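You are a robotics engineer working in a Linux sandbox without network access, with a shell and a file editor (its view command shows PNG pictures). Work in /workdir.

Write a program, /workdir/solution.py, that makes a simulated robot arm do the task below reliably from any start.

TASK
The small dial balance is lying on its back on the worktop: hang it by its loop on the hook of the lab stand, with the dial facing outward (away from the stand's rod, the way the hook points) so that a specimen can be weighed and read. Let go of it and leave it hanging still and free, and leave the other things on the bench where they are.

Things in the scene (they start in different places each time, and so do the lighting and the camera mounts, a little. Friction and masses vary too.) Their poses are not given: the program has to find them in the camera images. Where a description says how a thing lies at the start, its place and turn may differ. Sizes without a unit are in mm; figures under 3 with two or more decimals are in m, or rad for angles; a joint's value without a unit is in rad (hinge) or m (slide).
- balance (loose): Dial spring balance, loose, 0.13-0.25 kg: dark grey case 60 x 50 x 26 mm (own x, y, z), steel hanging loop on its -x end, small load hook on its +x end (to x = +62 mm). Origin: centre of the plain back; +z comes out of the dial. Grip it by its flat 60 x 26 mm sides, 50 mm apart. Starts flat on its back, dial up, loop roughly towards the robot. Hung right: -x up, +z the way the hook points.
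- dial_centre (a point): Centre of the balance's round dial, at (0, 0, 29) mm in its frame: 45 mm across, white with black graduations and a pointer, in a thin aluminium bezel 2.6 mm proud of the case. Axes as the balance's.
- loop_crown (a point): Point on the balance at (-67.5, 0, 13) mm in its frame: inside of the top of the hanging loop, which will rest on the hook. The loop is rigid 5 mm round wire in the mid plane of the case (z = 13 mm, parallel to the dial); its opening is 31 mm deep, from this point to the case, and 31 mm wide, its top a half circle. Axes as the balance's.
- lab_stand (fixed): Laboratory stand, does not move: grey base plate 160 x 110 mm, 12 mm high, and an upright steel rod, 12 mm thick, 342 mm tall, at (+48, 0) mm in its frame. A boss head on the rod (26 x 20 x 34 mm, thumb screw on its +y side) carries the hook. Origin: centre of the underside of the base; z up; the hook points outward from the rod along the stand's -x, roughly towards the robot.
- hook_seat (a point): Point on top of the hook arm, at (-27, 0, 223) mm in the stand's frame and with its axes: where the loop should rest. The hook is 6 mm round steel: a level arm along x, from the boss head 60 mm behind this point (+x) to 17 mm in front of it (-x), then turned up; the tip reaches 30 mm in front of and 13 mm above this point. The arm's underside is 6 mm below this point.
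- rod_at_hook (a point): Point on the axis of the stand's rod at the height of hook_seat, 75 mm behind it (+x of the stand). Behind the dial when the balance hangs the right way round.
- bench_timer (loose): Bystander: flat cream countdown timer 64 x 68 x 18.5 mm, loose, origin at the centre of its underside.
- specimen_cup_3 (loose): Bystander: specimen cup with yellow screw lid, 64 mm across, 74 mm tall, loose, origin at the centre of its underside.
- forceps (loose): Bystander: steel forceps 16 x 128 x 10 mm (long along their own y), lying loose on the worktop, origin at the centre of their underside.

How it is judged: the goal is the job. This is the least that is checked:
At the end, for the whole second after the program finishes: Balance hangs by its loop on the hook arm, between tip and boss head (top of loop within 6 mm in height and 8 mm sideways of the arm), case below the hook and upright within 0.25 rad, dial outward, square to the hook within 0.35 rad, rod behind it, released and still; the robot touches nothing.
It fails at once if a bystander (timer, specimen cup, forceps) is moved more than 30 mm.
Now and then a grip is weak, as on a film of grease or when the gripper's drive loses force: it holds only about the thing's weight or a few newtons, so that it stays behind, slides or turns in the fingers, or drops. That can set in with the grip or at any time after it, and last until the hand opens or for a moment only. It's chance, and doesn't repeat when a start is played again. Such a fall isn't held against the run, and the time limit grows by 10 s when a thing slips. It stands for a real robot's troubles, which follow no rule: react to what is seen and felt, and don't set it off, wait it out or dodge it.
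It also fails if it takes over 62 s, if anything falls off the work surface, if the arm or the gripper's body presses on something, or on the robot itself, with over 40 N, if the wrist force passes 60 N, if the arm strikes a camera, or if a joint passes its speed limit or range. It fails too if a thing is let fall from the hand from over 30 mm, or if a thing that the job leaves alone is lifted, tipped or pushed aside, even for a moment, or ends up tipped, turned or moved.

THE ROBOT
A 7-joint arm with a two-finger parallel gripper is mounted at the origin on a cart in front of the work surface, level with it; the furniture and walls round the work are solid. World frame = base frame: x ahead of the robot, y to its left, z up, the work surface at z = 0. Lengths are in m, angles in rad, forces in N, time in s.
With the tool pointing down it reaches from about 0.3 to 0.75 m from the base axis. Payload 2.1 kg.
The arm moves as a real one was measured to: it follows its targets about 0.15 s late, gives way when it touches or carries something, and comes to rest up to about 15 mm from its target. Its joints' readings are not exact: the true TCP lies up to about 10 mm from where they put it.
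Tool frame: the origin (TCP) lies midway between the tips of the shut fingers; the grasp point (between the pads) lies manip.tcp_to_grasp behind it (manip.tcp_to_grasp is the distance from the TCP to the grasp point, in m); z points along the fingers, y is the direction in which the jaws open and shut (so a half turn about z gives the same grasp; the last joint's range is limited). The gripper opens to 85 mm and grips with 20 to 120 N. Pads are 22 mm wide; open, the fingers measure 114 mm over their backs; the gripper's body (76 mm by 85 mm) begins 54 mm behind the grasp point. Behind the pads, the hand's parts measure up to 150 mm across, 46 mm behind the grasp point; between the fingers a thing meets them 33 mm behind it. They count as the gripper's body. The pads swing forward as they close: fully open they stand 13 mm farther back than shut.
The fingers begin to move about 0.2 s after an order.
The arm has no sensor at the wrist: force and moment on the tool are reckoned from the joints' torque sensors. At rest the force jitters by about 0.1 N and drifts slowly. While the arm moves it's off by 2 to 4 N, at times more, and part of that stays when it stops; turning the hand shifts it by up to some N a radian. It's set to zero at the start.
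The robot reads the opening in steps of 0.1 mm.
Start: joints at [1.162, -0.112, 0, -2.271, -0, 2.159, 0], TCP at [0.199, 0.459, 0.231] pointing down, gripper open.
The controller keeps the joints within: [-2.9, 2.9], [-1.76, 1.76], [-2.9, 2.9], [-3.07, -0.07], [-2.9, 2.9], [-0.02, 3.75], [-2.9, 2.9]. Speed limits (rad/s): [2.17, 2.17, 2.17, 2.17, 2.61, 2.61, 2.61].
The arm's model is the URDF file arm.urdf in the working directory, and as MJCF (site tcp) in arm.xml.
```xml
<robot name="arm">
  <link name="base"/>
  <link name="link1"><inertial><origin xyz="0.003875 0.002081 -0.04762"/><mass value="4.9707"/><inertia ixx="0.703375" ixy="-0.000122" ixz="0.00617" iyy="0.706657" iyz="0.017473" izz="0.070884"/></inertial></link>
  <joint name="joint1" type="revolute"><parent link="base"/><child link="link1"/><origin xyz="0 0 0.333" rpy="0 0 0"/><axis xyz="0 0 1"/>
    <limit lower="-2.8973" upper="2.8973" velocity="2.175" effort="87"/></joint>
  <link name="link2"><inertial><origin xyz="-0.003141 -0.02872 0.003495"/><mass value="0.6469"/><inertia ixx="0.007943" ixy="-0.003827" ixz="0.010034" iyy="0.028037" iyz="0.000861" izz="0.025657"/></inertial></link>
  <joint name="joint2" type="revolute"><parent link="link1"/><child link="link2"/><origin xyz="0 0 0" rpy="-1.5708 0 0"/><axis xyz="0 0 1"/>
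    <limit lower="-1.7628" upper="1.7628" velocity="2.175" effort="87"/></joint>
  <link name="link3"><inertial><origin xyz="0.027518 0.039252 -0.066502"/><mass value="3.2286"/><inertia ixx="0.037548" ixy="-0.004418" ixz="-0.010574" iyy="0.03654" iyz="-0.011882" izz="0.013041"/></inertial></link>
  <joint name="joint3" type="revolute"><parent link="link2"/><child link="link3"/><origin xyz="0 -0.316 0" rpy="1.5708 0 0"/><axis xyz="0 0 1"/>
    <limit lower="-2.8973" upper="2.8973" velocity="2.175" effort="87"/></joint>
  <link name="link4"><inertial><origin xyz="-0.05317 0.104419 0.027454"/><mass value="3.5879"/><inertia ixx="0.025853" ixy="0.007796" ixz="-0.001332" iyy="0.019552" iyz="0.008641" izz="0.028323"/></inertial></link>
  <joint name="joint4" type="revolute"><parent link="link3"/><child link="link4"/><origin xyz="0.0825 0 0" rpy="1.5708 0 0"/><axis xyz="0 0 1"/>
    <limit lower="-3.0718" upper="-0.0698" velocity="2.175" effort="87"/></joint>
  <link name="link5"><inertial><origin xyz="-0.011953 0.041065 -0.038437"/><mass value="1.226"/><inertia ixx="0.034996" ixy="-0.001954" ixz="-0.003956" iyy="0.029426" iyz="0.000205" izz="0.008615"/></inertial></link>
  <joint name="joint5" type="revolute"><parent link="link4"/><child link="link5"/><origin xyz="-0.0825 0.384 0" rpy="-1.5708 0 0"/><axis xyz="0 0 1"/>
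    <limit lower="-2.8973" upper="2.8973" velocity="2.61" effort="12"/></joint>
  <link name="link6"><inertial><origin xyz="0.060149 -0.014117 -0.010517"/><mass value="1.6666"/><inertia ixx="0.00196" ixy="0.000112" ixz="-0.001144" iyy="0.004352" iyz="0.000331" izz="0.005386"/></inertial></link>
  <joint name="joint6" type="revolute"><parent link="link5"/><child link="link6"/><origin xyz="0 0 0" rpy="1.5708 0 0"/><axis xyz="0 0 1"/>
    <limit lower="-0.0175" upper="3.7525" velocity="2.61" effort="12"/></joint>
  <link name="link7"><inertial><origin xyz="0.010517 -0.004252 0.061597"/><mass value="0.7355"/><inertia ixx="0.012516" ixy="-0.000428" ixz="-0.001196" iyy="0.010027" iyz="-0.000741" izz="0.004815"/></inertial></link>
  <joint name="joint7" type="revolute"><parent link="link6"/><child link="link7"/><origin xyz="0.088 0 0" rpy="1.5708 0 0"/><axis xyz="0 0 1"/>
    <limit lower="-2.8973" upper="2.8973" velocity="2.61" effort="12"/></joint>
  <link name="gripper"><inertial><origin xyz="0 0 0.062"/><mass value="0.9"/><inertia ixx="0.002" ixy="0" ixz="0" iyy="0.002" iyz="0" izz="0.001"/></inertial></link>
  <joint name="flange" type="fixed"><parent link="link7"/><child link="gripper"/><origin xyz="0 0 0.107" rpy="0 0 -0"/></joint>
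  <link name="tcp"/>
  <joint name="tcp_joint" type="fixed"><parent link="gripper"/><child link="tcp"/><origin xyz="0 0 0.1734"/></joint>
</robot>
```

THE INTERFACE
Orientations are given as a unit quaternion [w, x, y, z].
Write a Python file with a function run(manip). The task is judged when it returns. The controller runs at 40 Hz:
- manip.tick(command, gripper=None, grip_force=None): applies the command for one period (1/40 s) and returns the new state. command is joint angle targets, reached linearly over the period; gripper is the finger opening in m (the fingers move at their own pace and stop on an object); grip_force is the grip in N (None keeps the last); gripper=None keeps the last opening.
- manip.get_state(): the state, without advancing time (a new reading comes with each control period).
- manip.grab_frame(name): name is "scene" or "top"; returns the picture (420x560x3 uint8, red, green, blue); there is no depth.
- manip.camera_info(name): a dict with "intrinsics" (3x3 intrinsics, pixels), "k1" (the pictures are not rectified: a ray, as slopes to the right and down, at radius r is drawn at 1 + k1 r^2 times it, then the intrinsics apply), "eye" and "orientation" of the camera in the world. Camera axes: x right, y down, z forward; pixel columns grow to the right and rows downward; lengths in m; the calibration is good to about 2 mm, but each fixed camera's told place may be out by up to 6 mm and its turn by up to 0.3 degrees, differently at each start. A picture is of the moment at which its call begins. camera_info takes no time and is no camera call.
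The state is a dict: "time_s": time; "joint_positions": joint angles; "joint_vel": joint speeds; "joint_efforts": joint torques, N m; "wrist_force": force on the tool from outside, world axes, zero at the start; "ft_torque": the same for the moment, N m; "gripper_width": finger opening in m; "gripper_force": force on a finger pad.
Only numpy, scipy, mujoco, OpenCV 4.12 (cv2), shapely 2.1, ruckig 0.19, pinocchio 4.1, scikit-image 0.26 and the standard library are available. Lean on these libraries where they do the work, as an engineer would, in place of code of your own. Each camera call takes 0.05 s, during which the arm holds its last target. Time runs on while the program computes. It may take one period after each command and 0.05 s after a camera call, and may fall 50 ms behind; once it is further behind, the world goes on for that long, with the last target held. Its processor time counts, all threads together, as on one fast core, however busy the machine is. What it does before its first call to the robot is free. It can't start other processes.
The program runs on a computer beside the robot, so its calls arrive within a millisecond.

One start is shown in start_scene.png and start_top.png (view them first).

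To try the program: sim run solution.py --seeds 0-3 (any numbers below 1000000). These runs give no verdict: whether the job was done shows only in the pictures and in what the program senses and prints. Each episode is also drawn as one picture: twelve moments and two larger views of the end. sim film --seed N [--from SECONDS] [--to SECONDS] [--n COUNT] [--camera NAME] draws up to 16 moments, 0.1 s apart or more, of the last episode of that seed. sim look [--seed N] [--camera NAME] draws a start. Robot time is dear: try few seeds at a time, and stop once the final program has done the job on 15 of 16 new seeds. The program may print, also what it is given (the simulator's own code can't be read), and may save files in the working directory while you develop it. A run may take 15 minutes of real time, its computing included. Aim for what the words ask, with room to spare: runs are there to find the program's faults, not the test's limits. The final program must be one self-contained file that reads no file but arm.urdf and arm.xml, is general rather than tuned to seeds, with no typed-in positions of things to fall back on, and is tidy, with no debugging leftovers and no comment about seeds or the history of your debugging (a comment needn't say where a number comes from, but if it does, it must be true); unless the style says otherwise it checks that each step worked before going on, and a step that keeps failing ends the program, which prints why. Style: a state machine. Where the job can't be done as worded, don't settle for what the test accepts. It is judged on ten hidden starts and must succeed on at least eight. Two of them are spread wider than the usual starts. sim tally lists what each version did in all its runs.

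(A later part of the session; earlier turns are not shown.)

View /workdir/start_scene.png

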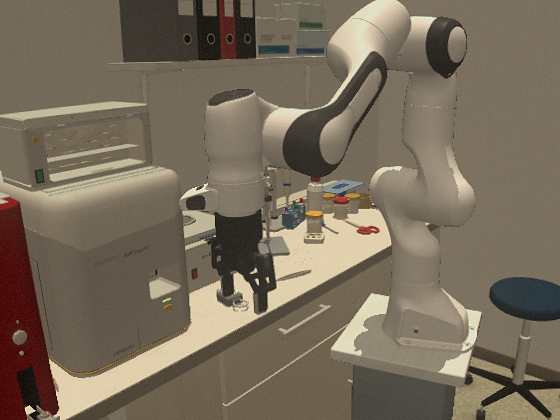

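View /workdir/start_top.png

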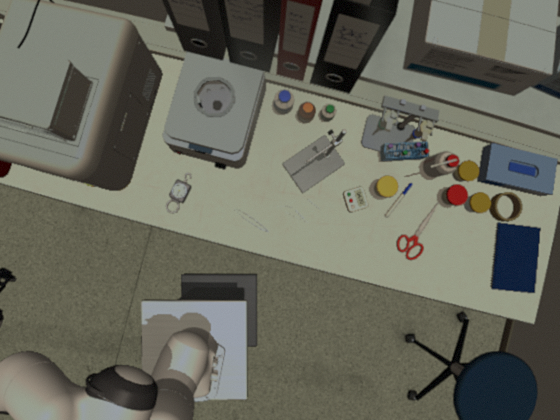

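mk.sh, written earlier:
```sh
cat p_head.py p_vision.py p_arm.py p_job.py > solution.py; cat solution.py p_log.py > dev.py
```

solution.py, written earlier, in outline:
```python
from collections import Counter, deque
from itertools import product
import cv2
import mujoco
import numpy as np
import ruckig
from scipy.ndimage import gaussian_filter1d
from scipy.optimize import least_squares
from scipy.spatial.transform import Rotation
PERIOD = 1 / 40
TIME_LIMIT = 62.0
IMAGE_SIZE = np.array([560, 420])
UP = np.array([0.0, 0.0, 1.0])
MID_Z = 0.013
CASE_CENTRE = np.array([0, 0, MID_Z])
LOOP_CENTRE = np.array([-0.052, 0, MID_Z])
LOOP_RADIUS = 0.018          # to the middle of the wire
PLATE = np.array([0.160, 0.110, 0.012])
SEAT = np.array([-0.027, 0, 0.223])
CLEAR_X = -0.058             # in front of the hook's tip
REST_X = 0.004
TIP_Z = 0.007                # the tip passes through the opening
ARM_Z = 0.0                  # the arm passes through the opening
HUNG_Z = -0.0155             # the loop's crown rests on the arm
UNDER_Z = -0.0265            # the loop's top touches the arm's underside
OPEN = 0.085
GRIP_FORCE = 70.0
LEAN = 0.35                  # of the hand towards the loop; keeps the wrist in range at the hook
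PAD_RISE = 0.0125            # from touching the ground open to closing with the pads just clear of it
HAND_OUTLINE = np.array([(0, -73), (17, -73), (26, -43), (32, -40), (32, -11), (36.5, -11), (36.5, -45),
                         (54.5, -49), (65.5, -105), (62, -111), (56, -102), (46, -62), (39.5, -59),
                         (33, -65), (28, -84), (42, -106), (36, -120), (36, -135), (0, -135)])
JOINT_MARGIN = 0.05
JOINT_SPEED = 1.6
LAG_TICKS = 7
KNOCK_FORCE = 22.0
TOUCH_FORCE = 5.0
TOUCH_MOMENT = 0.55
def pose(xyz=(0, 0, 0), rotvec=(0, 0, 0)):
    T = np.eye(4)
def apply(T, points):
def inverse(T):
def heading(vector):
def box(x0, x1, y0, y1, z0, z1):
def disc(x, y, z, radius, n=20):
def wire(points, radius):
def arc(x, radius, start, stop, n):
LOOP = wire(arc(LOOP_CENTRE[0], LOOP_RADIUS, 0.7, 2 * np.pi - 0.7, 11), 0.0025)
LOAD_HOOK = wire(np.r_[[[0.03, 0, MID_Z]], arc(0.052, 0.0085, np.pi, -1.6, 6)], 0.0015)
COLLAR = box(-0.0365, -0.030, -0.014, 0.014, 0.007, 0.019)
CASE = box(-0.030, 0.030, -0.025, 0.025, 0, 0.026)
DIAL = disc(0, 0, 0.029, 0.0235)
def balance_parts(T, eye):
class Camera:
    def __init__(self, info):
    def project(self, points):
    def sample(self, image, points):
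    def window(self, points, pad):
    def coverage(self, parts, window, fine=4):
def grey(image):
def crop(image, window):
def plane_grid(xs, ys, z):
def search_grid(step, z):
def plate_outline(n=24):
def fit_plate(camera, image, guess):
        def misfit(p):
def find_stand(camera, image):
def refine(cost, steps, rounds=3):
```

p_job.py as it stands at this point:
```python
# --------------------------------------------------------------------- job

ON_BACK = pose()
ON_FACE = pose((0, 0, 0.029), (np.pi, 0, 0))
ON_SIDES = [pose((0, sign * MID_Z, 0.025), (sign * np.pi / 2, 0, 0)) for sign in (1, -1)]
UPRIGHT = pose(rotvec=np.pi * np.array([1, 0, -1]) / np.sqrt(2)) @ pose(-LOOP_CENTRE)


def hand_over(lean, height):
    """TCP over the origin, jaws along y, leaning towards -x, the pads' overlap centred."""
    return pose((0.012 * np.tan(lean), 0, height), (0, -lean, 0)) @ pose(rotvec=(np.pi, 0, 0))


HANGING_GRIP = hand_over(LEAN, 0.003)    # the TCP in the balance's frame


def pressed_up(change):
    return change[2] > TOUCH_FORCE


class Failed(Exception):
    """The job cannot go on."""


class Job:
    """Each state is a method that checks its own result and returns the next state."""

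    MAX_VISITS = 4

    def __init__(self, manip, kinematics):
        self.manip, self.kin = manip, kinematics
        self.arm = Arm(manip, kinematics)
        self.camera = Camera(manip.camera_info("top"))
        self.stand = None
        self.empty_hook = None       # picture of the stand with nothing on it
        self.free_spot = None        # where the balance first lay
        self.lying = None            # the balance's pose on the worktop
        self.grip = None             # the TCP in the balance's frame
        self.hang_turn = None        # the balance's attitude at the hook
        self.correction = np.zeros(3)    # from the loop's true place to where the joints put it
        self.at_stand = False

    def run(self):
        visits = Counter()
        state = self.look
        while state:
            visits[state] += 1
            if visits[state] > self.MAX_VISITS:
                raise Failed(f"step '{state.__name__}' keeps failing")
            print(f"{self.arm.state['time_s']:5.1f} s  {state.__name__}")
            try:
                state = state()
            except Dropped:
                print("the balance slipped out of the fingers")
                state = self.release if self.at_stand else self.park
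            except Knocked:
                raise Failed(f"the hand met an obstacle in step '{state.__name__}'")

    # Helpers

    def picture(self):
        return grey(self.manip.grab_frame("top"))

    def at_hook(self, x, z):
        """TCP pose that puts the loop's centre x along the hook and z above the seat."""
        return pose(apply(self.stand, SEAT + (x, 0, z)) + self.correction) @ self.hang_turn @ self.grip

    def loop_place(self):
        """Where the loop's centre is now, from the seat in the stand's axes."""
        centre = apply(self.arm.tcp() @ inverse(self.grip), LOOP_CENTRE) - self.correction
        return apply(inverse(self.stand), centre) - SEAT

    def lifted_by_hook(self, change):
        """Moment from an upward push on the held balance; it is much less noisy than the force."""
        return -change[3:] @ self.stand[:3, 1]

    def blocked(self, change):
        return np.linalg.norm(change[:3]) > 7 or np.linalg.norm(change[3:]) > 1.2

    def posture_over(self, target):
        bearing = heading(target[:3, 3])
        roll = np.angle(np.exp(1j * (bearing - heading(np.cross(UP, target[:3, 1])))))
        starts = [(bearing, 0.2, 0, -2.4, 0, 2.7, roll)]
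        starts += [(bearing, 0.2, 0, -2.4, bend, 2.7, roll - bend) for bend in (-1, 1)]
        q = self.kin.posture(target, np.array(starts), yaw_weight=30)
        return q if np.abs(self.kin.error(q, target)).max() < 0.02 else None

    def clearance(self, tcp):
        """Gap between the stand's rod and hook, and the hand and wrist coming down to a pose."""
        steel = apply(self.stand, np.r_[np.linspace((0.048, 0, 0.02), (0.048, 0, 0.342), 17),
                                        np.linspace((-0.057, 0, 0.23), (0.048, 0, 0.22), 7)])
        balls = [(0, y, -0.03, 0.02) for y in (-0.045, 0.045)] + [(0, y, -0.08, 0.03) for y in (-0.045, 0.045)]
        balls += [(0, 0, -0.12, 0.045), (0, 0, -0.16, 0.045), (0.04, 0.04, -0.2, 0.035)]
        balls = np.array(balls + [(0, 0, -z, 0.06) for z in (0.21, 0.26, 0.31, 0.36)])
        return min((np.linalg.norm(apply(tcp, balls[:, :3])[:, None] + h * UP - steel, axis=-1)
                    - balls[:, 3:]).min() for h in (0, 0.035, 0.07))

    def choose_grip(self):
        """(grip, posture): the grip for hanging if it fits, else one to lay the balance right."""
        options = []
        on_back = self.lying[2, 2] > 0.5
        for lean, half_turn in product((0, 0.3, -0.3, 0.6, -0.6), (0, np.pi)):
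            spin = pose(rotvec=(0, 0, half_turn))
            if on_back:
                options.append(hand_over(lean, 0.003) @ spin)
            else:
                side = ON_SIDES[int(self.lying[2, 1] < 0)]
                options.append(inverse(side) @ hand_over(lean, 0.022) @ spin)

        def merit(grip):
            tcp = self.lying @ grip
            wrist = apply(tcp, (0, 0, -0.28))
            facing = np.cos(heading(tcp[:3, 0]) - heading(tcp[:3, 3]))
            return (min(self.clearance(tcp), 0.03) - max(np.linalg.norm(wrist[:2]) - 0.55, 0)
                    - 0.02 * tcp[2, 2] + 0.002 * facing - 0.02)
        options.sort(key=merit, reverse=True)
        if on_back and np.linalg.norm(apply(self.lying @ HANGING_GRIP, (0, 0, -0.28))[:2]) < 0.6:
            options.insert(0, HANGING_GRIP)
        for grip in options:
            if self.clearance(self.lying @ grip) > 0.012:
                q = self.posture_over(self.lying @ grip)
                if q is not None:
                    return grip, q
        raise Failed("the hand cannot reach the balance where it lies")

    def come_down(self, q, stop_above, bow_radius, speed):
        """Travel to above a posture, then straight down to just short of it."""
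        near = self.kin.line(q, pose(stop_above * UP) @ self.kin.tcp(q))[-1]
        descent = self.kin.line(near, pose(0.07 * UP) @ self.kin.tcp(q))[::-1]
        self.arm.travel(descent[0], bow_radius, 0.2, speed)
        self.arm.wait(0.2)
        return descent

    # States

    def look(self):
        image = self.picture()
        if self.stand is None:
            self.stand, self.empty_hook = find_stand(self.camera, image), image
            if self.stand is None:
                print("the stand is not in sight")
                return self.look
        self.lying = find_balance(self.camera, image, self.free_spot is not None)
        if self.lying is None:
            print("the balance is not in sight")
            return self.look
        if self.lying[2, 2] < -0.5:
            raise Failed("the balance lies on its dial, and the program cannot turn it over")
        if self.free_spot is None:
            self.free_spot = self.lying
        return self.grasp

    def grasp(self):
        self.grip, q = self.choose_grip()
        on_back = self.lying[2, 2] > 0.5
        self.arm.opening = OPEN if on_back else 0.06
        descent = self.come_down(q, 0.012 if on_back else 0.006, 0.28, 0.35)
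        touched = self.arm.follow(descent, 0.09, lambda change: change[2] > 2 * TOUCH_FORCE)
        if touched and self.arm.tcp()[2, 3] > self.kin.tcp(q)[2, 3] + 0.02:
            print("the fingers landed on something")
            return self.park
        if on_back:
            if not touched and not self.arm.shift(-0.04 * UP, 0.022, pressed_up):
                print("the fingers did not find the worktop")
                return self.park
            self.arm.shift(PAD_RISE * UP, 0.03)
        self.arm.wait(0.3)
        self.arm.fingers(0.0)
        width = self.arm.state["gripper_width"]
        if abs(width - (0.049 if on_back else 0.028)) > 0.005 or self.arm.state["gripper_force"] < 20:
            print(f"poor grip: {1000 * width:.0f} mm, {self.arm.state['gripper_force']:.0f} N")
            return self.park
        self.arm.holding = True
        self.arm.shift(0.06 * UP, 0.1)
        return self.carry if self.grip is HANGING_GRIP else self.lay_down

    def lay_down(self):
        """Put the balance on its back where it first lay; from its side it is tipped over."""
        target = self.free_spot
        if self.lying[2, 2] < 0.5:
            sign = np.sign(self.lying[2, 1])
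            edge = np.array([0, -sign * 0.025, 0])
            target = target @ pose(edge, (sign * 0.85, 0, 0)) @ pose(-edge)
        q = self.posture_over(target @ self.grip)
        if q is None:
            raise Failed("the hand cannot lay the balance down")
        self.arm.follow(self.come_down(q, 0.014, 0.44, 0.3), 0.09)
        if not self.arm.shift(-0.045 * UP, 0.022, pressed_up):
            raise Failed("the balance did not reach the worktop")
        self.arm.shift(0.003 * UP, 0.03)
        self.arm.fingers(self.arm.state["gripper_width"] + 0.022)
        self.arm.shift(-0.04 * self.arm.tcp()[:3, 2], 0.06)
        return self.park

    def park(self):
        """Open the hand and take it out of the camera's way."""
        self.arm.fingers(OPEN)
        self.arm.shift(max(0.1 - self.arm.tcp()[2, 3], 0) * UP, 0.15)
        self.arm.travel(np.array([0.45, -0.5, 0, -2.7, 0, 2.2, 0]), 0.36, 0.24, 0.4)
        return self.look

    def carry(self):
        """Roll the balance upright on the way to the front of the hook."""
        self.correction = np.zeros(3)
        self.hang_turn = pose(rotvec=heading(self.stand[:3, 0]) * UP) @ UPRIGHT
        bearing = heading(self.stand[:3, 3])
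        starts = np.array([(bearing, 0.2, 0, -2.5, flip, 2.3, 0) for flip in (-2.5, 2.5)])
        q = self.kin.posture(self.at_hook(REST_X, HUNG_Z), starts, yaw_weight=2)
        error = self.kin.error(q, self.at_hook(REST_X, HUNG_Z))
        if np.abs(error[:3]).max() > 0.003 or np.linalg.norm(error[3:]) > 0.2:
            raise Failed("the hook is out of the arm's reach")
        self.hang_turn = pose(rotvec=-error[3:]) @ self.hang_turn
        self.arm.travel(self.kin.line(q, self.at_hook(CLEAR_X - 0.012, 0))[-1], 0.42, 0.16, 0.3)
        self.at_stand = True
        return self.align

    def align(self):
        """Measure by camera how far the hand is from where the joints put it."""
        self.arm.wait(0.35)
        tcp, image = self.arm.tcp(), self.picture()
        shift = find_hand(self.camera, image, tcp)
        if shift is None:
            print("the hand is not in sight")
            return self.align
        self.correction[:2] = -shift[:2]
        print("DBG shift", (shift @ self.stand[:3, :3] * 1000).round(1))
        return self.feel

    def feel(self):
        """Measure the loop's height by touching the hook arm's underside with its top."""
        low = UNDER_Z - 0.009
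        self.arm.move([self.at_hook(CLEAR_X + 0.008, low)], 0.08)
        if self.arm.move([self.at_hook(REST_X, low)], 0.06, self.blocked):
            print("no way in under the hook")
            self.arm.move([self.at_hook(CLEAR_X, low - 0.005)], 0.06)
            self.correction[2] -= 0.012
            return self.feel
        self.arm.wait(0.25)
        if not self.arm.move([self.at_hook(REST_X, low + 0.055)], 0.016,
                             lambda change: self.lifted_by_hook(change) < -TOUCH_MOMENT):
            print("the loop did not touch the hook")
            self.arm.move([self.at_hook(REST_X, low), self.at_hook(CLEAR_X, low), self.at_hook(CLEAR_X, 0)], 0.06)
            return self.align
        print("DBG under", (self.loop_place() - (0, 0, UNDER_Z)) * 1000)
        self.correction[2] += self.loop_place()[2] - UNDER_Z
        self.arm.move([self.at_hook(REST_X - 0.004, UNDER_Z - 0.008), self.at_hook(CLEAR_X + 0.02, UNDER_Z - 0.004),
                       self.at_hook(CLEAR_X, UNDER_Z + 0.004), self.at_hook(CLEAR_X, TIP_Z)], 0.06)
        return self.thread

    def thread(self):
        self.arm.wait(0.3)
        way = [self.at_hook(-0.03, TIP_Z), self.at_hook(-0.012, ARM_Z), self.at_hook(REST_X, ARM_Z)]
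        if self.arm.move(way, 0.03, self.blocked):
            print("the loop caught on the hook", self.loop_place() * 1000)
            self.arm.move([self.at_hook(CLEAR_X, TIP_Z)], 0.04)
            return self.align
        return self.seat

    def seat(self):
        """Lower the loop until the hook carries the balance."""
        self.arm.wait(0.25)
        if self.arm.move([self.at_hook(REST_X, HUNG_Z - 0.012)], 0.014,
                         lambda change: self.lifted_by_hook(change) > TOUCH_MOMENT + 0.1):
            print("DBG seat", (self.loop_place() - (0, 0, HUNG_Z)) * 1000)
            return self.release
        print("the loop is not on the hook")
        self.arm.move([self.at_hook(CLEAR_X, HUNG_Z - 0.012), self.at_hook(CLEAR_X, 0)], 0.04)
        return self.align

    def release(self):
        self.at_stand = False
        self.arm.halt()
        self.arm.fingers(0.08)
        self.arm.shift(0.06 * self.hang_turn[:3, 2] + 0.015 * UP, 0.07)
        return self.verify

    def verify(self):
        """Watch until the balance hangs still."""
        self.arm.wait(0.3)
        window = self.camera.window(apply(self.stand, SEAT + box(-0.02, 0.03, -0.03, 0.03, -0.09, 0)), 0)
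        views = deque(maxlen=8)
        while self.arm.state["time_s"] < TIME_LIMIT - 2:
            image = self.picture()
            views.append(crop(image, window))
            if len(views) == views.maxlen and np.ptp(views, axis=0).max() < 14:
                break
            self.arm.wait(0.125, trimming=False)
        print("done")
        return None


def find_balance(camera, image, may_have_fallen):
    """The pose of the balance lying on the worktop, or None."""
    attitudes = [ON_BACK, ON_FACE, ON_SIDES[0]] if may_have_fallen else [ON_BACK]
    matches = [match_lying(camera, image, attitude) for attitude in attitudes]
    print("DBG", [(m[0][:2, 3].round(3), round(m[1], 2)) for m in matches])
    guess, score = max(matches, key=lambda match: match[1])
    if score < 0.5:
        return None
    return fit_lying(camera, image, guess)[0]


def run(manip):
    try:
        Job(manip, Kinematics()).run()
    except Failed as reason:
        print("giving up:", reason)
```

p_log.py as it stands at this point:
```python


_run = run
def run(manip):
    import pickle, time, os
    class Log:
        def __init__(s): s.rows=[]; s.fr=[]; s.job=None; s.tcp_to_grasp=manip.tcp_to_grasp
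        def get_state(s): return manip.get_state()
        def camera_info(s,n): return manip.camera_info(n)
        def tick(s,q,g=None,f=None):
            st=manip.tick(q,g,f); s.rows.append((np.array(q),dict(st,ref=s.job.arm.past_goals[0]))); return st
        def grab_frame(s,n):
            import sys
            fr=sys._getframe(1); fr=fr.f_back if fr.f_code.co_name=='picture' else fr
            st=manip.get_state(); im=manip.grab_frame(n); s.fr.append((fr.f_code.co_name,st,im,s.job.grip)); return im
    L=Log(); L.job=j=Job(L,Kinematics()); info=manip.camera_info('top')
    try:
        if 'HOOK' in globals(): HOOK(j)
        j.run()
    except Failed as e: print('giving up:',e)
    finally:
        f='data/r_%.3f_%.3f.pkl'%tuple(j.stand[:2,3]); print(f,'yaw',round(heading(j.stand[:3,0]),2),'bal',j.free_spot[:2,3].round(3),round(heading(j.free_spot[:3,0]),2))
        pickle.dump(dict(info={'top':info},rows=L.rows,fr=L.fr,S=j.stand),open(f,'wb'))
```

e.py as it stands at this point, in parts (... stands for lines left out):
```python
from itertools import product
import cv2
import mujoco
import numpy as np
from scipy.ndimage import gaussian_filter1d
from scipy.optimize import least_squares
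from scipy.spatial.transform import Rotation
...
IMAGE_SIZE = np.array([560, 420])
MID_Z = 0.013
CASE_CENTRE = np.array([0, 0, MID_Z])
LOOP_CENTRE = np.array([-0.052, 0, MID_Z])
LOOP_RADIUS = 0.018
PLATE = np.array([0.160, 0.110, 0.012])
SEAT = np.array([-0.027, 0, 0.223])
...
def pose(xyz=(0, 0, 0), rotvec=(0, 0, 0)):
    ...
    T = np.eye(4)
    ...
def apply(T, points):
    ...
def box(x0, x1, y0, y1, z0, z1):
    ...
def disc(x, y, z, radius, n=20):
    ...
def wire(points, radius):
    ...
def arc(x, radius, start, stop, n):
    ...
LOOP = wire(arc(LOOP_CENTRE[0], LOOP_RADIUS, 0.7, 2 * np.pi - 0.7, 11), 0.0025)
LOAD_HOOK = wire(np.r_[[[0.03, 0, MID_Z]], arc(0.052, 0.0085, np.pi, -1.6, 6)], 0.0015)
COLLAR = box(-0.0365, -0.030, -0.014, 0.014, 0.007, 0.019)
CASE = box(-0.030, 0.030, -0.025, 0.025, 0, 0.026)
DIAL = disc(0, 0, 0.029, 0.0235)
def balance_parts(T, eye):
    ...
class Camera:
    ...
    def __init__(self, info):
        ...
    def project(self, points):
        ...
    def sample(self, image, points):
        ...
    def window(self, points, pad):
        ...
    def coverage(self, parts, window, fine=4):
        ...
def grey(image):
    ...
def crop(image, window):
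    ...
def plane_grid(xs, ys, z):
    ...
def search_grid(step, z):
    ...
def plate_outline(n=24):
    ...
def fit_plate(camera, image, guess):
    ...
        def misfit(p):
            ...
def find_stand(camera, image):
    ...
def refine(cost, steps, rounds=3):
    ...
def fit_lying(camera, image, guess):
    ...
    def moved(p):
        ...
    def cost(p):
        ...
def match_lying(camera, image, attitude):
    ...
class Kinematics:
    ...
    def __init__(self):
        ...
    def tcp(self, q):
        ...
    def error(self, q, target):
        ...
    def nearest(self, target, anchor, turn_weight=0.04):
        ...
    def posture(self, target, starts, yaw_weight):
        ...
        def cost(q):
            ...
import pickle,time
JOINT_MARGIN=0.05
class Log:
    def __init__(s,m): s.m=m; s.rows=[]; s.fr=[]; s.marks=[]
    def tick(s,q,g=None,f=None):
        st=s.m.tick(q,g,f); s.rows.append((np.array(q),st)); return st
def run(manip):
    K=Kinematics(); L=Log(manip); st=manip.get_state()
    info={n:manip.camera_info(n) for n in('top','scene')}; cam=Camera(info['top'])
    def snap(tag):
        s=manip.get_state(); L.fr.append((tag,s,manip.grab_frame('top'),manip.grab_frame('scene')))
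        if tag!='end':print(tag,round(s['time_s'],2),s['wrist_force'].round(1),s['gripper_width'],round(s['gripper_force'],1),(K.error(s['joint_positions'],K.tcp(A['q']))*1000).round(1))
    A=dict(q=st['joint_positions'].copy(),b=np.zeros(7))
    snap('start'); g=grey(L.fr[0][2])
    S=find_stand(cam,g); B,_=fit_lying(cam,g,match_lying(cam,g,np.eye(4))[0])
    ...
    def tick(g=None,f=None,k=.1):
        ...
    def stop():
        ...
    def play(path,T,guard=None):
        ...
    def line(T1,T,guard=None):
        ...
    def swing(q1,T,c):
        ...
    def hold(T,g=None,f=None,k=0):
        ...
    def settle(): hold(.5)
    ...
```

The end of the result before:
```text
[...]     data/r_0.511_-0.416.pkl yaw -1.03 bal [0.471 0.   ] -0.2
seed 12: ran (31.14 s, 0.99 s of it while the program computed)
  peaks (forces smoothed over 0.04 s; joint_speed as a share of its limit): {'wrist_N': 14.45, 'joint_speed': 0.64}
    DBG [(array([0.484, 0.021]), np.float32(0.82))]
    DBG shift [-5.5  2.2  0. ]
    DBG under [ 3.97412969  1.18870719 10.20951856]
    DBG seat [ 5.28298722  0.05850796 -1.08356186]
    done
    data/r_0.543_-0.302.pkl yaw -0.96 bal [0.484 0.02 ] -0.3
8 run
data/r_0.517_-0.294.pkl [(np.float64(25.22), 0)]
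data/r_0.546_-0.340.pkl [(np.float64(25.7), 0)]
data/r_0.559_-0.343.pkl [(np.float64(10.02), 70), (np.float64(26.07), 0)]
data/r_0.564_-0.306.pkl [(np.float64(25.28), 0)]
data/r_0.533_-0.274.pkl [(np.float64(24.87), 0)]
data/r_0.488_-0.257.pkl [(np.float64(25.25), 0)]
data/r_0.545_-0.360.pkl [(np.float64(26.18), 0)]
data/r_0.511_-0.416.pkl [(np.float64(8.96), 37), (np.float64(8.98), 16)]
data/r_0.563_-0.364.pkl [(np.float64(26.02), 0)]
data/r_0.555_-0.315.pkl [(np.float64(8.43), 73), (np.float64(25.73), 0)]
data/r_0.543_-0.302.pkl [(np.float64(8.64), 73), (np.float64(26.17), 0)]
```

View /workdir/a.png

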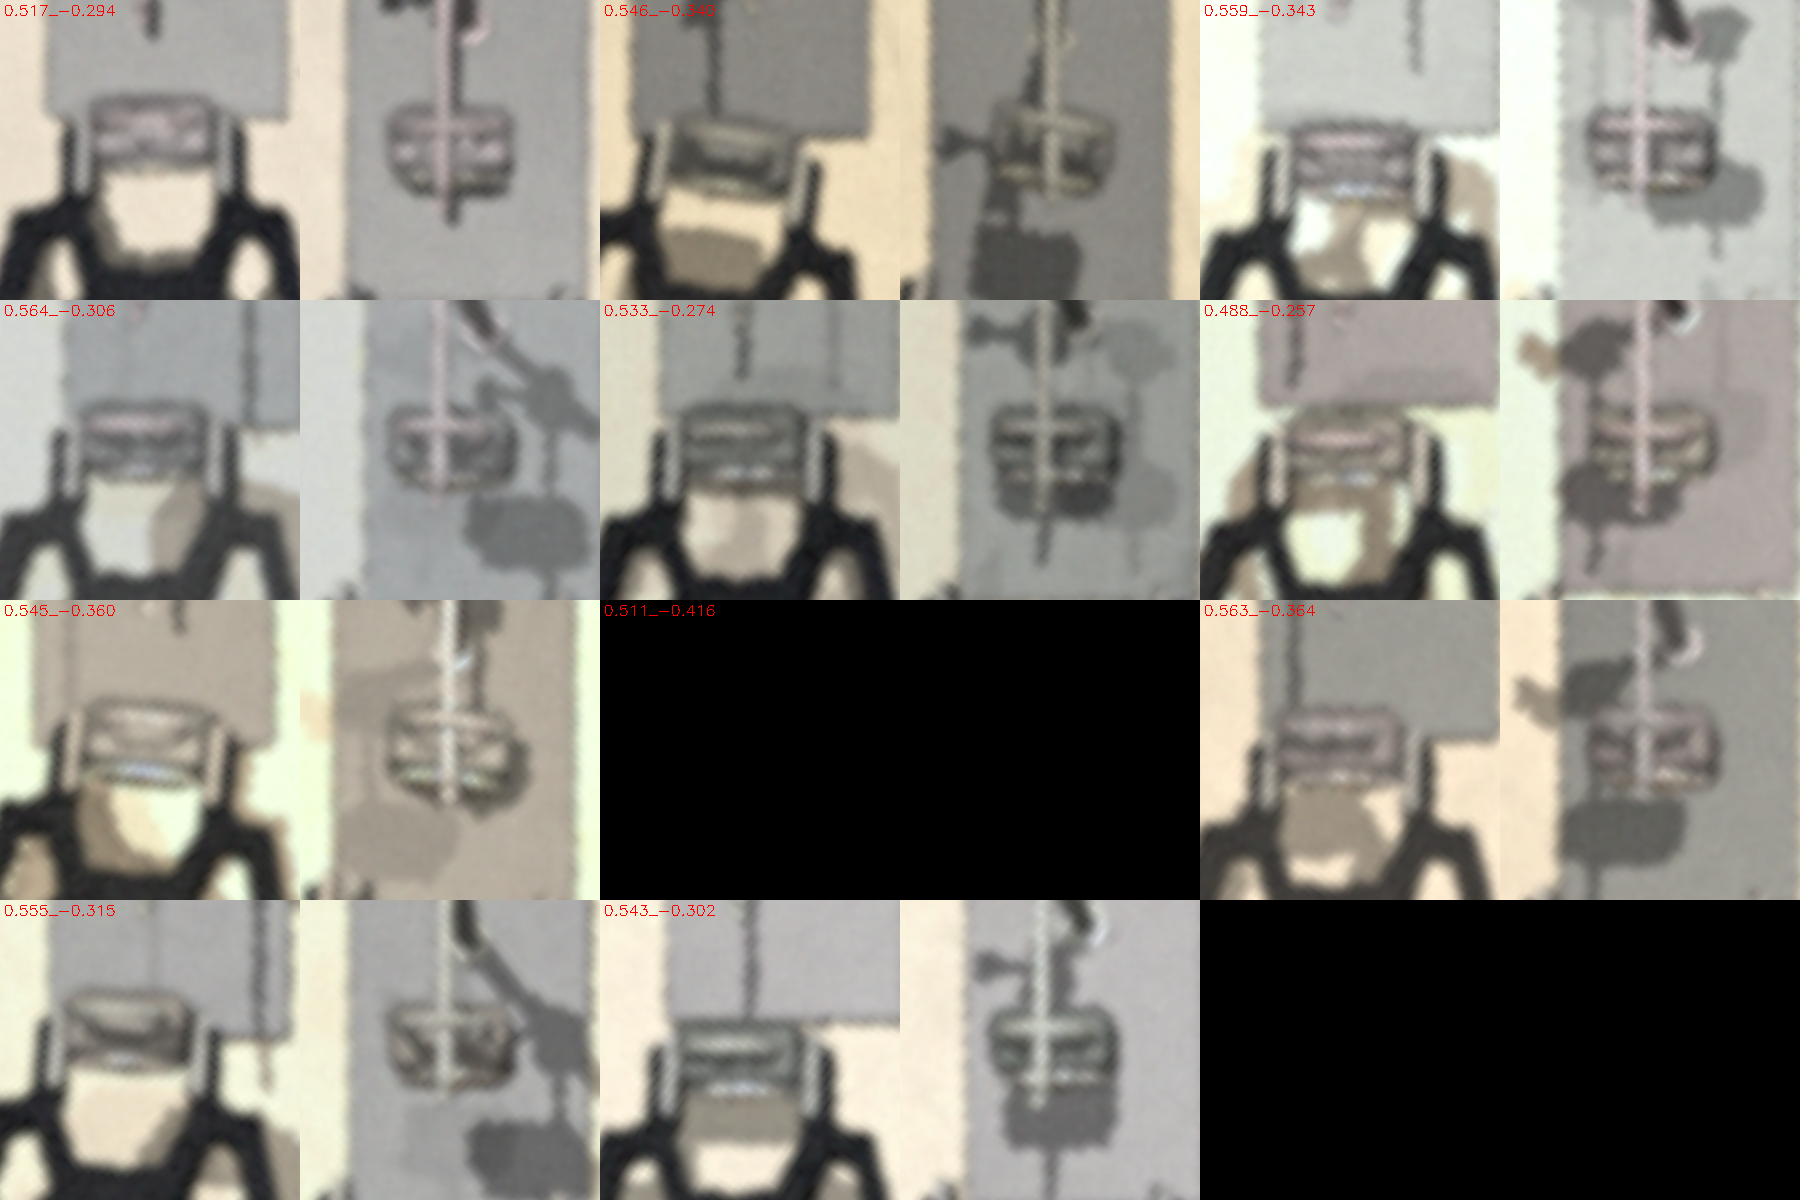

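```bash
cd /workdir; python3 - <<'E'
import pickle
d=pickle.load(open('data/r_0.511_-0.416.pkl','rb'))
for q,s in d['rows']:
    if 8.8<s['time_s']<10: print(round(s['time_s'],2),round(s['gripper_width'],4),round(s['gripper_force'],1),s['wrist_force'].round(1))
s=open('p_job.py').read()
s=s.replace("np.array([0.45, -0.5, 0, -2.7, 0, 2.2, 0]), 0.36","np.array([-1.0, -0.5, 0, -2.65, 0, 2.15, 0]), 0.36")
s=s.replace("        self.lying = find_balance(","        self.manip.grab_frame('scene')\n        self.lying = find_balance(")
open('p_job.py','w').write(s)
s=open('p_log.py').read()
s=s.replace("s.fr.append((fr.f_code.co_name,","s.fr.append((fr.f_code.co_name+('_scene' if n=='scene' else ''),").replace("info={'top':info}","info={n:manip.camera_info(n) for n in('top','scene')}")
s=s.replace("'data/r_%.3f_%.3f.pkl'%tuple(j.stand[:2,3])","'data/%s_%.3f_%.3f.pkl'%(globals().get('TAG','r'),*j.stand[:2,3])")
open('p_log.py','w').write(s)
E
sh mk.sh
cat > h_turn.py <<'E'
TAG='t'
def HOOK(j):
    cg=j.choose_grip; ca=j.carry; al=j.align
    def choose():
        k=int(round(j.stand[0,3]*1000)); turn={546:-.35,517:.3,559:-.7,564:.55}[k]; print('staged turn',turn)
        g=hand_over(LEAN+turn,.003); j.true=g
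        if turn>.4: g=hand_over(LEAN+turn,.008)
        return HANGING_GRIP,j.posture_over(j.lying@g)
    def align():
        r=al(); j.at_stand=False; j.arm.holding=False
        j.arm.opening=.056; j.arm.wait(.8); j.arm.opening=0; j.arm.shift(.04*j.hang_turn[:3,2],.07); j.park(); j.picture(); j.manip.grab_frame('scene')
    j.choose_grip=choose; j.align=align
E
cat dev.py h_turn.py > e.py; sim run e.py --seeds 1,3,4,6 | grep -v -E "printed|s  (look|grasp|carry|align|feel|thread|seat|release|verify)$"
```

```text
8.81 0.0487 73.0 [-1.9  0.9 -0.8]
8.83 0.0487 73.0 [-1.6  0.6 -1.1]
8.86 0.0487 73.0 [-2.   0.7 -0.9]
8.88 0.0487 73.0 [-1.8  0.7 -1.3]
8.91 0.0487 72.4 [-2.   0.6  0.8]
8.93 0.0487 72.7 [-1.3  0.5 -0.2]
8.96 0.0487 72.7 [-1.7  0.6 -0.2]
8.98 0.0494 36.8 [-1.9 -0.1 -1.8]
9.01 0.0497 16.0 [-2.1 -0.3 -2. ]
9.03 0.0498 12.2 [-1.8 -0.1 -1.4]
9.06 0.0498 10.6 [-1.9  0.1 -1.2]
9.08 0.0498 10.0 [-2.   0.  -1.1]
9.11 0.0498 9.7 [-1.9  0.  -1.3]
9.13 0.0498 9.6 [-1.9  0.  -1.3]
9.16 0.0498 9.6 [-1.9  0.1 -1.2]
9.18 0.0498 9.6 [-1.9  0.2 -1.1]
9.21 0.0498 9.6 [-1.9  0.1 -1.1]
9.23 0.0498 9.6 [-1.8  0.5 -1.3]
9.26 0.0498 9.5 [-1.8  0.8 -1.5]
9.28 0.0498 9.5 [-1.8  0.8 -1.6]
9.31 0.0498 9.4 [-2.   1.2 -1.2]
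9.33 0.0498 9.2 [-2.2  1.3 -1.2]
9.36 0.0498 9.0 [-2.3  1.7 -1.4]
9.38 0.0498 8.7 [-2.7  2.4 -0.9]
9.41 0.0498 8.4 [-3.3  2.5 -0.9]
9.43 0.0498 8.0 [-3.7  2.9 -1.6]
9.46 0.0498 7.6 [-3.6  2.6 -1.8]
9.48 0.0498 7.1 [-3.1  1.1 -2.6]
9.51 0.0498 6.5 [-3.4  1.8 -2.5]
9.53 0.0498 5.9 [-2.2  2.7 -2.8]
9.56 0.0497 6.4 [-1.8  0.7 -2.6]
9.58 0.0496 7.9 [-1.2  1.2 -1.8]
9.61 0.0493 8.8 [-1.8  1.2 -1.8]
9.63 0.0472 0.4 [-1.7 -0.4 -0.5]
9.66 0.0433 0.0 [-1.6  0.9  1. ]
9.68 0.0394 0.0 [-1.2  1.  -0.2]
9.71 0.0355 0.0 [-2.8  2.8  0.1]
9.73 0.0316 0.0 [-2.4  2.5  1.3]
9.76 0.0276 0.0 [-1.3  1.9  0.6]
9.78 0.0236 0.0 [-1.8  1.6  0.5]
9.81 0.0196 0.0 [-1.7  0.8 -0.2]
9.83 0.0156 0.0 [-2.2  0.9 -1. ]
9.86 0.0115 0.0 [-3.4  0.8  1.2]
9.88 0.0075 0.0 [-4.8  1.1  1. ]
9.91 0.0035 0.0 [-4.1  0.7  0.8]
9.93 0.0007 0.0 [-3.7  0.2  0.3]
9.96 0.0001 0.0 [-3.7  0.8  0. ]
9.98 0.0 0.0 [-4.   0.8 -0.2]
seed 1: ran (33.61 s, 2.13 s of it while the program computed)
  peaks (forces smoothed over 0.04 s; joint_speed as a share of its limit): {'wrist_N': 12.74, 'joint_speed': 0.62}
    DBG [(array([0.493, 0.033]), np.float32(0.87))]
    staged turn -0.35
    the balance slipped out of the fingers
      9.6 s  park
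    DBG [(array([0.49 , 0.045]), np.float32(0.87)), (array([ 0.712, -0.33 ]), np.float32(0.83)), (array([ 0.51 , -0.466]), np.float32(0.7))]
    staged turn -0.35
    DBG shift [-7.4  5.2  0. ]
    data/t_0.546_-0.340.pkl yaw -0.58 bal [0.492 0.034] 0.21
seed 3: ran (19.4 s, 0.72 s of it while the program computed)
  peaks (forces smoothed over 0.04 s; joint_speed as a share of its limit): {'wrist_N': 14.55, 'joint_speed': 0.63}
    DBG [(array([0.448, 0.018]), np.float32(0.76))]
    staged turn 0.3
    DBG shift [ 2.8 -3.   0. ]
    data/t_0.517_-0.294.pkl yaw -0.75 bal [0.448 0.02 ] -0.49
seed 4: ran (2.5 s, 0.97 s of it while the program computed)
  peaks (forces smoothed over 0.04 s; joint_speed as a share of its limit): {'wrist_N': 43.29, 'joint_speed': 0.42}
    DBG [(array([0.496, 0.03 ]), np.float32(0.81))]
    staged turn -0.7
    giving up: the hand met an obstacle in step 'grasp'
    data/t_0.559_-0.343.pkl yaw -1.01 bal [0.494 0.031] -0.23
seed 6: ran (21.74 s, 1.14 s of it while the program computed)
  peaks (forces smoothed over 0.04 s; joint_speed as a share of its limit): {'wrist_N': 8.49, 'joint_speed': 0.83}
    DBG [(array([0.532, 0.072]), np.float32(0.77))]
    staged turn 0.55
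    DBG shift [ 0. -1.  0.]
    data/t_0.564_-0.306.pkl yaw -0.85 bal [0.531 0.072] 0.12
seed 1 drawn, picture: /workdir/pics/film_36_1.png
seed 3 drawn, picture: /workdir/pics/film_36_3.png
seed 4 drawn, picture: /workdir/pics/film_36_4.png
seed 6 drawn, picture: /workdir/pics/film_36_6.png
4 run
```

```bash
cd /workdir; cat > v8.py <<'E'
from solution import *
import pickle,glob,os,sys
L=[]
for f in sorted(glob.glob('data/t_*')):
    d=pickle.load(open(f,'rb')); cam=Camera(d['info']['top']); fr=[x for x in d['fr'] if x[0]=='align']
    if not fr: continue
    g=apply(d['S'],SEAT+(-.075,0,-.04)+plane_grid(np.linspace(.06,-.06,420),np.linspace(.06,-.06,420),0))
    L.append(np.hstack([cv2.convertScaleAbs(cam.sample(fr[0][2],g)[...,::-1],alpha=1.4),cv2.resize(d['fr'][-2][2][90:300,130:440,::-1],None,fx=2,fy=2),cv2.resize(d['fr'][-1][2][140:350,130:440,::-1],None,fx=2,fy=2)]))
cv2.imwrite('a.png',np.vstack(L))
d=pickle.load(open('data/t_0.546_-0.340.pkl','rb'))
print([(round(s['time_s'],2),round(s['gripper_force'])) for q,s in d['rows'] if 8.2<s['time_s']<9.6])
E
python3 v8.py
```

View /workdir/a.png

```text
[(8.22, 0), (8.25, 0), (8.28, 0), (8.3, 0), (8.32, 0), (8.35, 1), (8.38, 1), (8.4, 1), (8.43, 1), (8.45, 1), (8.47, 1), (8.5, 75), (8.53, 75), (8.55, 75), (8.57, 75), (8.6, 75), (8.62, 75), (8.65, 75), (8.68, 75), (8.7, 75), (8.72, 75), (8.75, 57), (8.78, 37), (8.8, 30), (8.82, 28), (8.85, 27), (8.88, 27), (8.9, 27), (8.93, 27), (8.95, 27), (8.97, 27), (9.0, 27), (9.03, 27), (9.05, 27), (9.07, 27), (9.1, 27), (9.12, 26), (9.15, 26), (9.18, 26), (9.2, 25), (9.22, 24), (9.25, 23), (9.28, 22), (9.3, 21), (9.32, 19), (9.35, 17), (9.38, 14), (9.4, 17), (9.43, 0), (9.45, 0), (9.47, 0), (9.5, 0), (9.53, 0), (9.55, 0), (9.57, 0)]
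```

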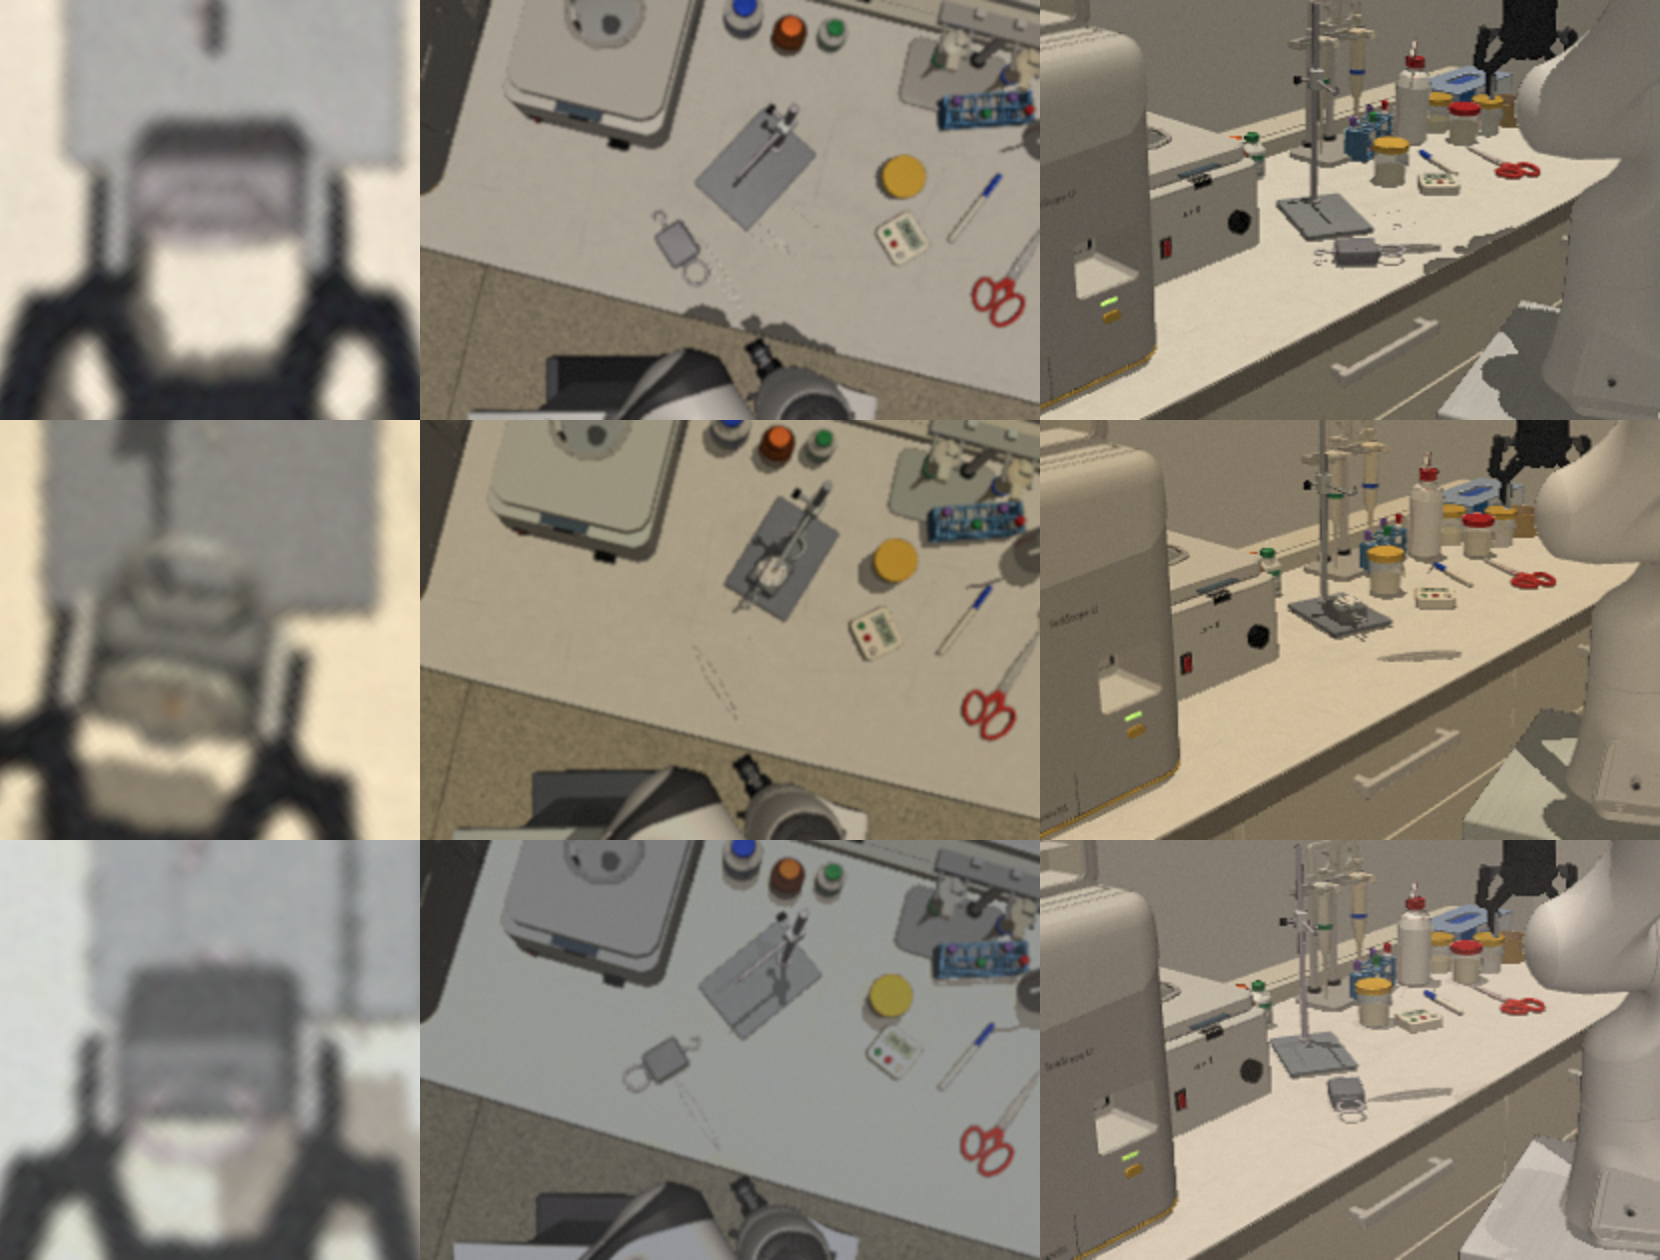

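```bash
cd /workdir; cat > clr.py <<'E'
import numpy as np
from solution import *
K=Kinematics()
def boxd(P,corner,ang,lx,ly,h):
    Q=apply(inverse(pose((*corner,0),(0,0,ang))),P); lo=np.array([0,min(0,ly),0]);hi=np.array([lx,max(0,ly),h])
    return np.linalg.norm(np.maximum(np.maximum(lo-Q,Q-hi),0),axis=1)
B=np.array([(0,y,-.02,.015) for y in(-.045,.045)]+[(0,y,z,.02) for y in(-.053,.053) for z in(-.065,-.1)]+[(0,0,z,.043) for z in(-.11,-.15)]+[(0,0,z,.05) for z in(-.2,-.25,-.3,-.33)]+[(.045,.045,-.2,.03)])
def spheres(q):
    T=K.tcp(q); d=K.data; w=d.xpos[6].copy(); e=d.xpos[4].copy(); y5=d.xmat[5].reshape(3,3)[:,1]
    return np.r_[np.c_[apply(T,B[:,:3]),B[:,3]],[[*w,.06],[*(w+.08*y5),.05],[*(w+.06*y5+.3*(e-w)),.045],[*(w+.6*(e-w)),.06]]]
def clear(path):
    o=[]
    for q in path:
        S=spheres(q); P=S[:,:3]
        base=np.hypot(np.hypot(P[:,0],P[:,1]),np.maximum(P[:,2]-.4,0))-.1
        o.append([(boxd(P,(.478,.205),-.25,.45,.45,.42)-S[:,3]).min(),min((boxd(P,(.555,-.147),-.25,.3,.235,.125)-S[:,3]).min(),(boxd(P,(.578,-.147),-.25,.3,.225,.146)-S[:,3]).min()),(base-S[:,3])[:-1].min()])
    return np.min(o,0)
class Fake:
    def get_state(s): return dict(joint_positions=np.array([1.162,-.112,0,-2.271,0,2.159,0]),time_s=0)
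    def camera_info(s,n): return dict(intrinsics=np.eye(3),k1=0,eye=[0,0,1],orientation=[1,0,0,0])
def job():
    j=Job(Fake(),K); j.paths=[]
    def follow(path,speed,until=None): j.paths.append(np.array(path)); j.arm.goal=path[-1]; j.arm.state['joint_positions']=path[-1]; return False
    j.arm.follow=follow; j.arm.wait=lambda *a,**k:None
    return j
if __name__=='__main__':
  np.set_printoptions(precision=2,suppress=True,linewidth=200)
  for x,y in((.44,.1),(.55,.11),(.49,.03),(.43,-.05),(.48,-.18)):
    for yaw in(-.9,-.45,0,.45,.9):
        j=job(); j.stand=pose((.56,-.36,0),(0,0,-.8)); j.lying=pose((x,y,0),(0,0,yaw)); g,q=j.choose_grip(); de=j.come_down(q,.012,.28,.35)
        j.grip=g; j.arm.goal=de[0]; j.carry()
        print(x,y,yaw,g is HANGING_GRIP,q,(clear(j.paths[0])*1e3).astype(int),(clear(de)*1e3).astype(int),(clear(j.paths[-1])*1e3).astype(int))
E
python3 clr.py
```

```text
0.44 0.1 -0.9 True [ 0.29  0.26 -0.04 -2.55 -1.04  2.78  2.14] [ 29 132  67] [ 30 132  93] [30 85 16]
0.44 0.1 -0.45 True [ 0.18  0.25 -0.03 -2.57 -1.43  2.95  2.01] [ 38 152  20] [ 38 152  62] [38 83  8]
0.44 0.1 0 True [ 0.45  0.29 -0.07 -2.76  0.44  3.4  -0.05] [ 59 148  42] [ 56 148 111] [59 75 32]
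0.44 0.1 0.45 True [-0.    0.29  0.07 -2.76 -0.44  3.4   0.05] [ 72 132   1] [ 72 130  52] [72 74  8]
0.44 0.1 0.9 True [ 0.27  0.25  0.03 -2.57  1.43  2.95 -2.01] [ 58 112  94] [ 50 111 158] [84 64 49]
0.55 0.11 -0.9 True [ 0.33  0.45 -0.09 -2.24 -0.75  2.72  1.84] [-42  51 134] [-41  51 191] [-41  50  38]
0.55 0.11 -0.45 True [ 0.16  0.43 -0.   -2.3  -1.02  2.91  1.59] [-11  64 103] [ -3  60 162] [-3 64 35]
0.55 0.11 0 True [ 0.45  0.44 -0.21 -2.44  0.07  3.21  0.2 ] [  7  44 112] [  7  44 179] [ 7 44 43]
0.55 0.11 0.45 True [-0.11  0.45  0.26 -2.44 -0.04  3.2  -0.31] [ 22  26 114] [ 24  26 179] [24 26 43]
0.55 0.11 0.9 True [ 0.03  0.43  0.18 -2.31  0.85  2.94 -1.53] [ 14   8 147] [  7   7 234] [17  8 54]
0.49 0.03 -0.9 True [ 0.1   0.32 -0.03 -2.46 -1.06  2.82  1.98] [51 66 78] [ 55  66 117] [55 66 29]
0.49 0.03 -0.45 True [ 0.01  0.32 -0.05 -2.47 -1.39  3.02  1.78] [70 85 35] [88 85 91] [88 85 26]
0.49 0.03 0 True [ 0.16  0.33 -0.08 -2.67  0.01  3.35  0.07] [71 82 62] [ 99  82 116] [100  77  36]
0.49 0.03 0.45 True [-0.49  0.38  0.35 -2.61 -0.59  3.28 -0.04] [50 66 58] [115  64  93] [115  66  30]
0.49 0.03 0.9 True [ 0.04  0.31  0.04 -2.47  1.14  2.88 -1.92] [ 39  46 124] [ 88  45 191] [97 46 56]
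0.43 -0.05 -0.9 True [-0.18  0.22  0.01 -2.61 -1.41  2.9   2.1 ] [121 105  12] [155 105  51] [155  92  15]
0.43 -0.05 -0.45 True [ 0.2   0.28 -0.09 -2.79  0.64  3.42 -0.07] [ 82 126  32] [142 123 109] [142  90  45]
0.43 -0.05 0 True [-0.23  0.26  0.03 -2.84 -0.19  3.45 -0.  ] [ 97 122   2] [189 121  50] [189  90  18]
0.43 -0.05 0.45 True [-0.02  0.23  0.01 -2.6   1.62  2.99 -2.06] [ 65 103  65] [162 103 143] [164  80  57]
0.43 -0.05 0.9 True [-0.15  0.22  0.03 -2.61  1.18  2.83 -2.15] [ 55  84 101] [181  84 152] [159  73  55]
0.48 -0.18 -0.9 True [-0.37  0.36 -0.07 -2.43 -1.25  3.    1.69] [80 26 51] [253  26 113] [209  26  41]
0.48 -0.18 -0.45 True [-0.24  0.36 -0.07 -2.6   0.18  3.31 -0.03] [68 43 75] [213  43 143] [211  43  51]
0.48 -0.18 0 True [-0.87  0.4   0.36 -2.57 -0.42  3.25 -0.13] [59 62 78] [270  62 121] [207  62  46]
0.48 -0.18 0.45 True [-0.4   0.35  0.07 -2.42  1.08  2.89 -1.83] [ 44  76 125] [267  72 206] [182  79  63]
0.48 -0.18 0.9 True [-0.45  0.37  0.03 -2.35  0.81  2.68 -2.06] [ 34  56 146] [293  60 225] [166  60  63]
```

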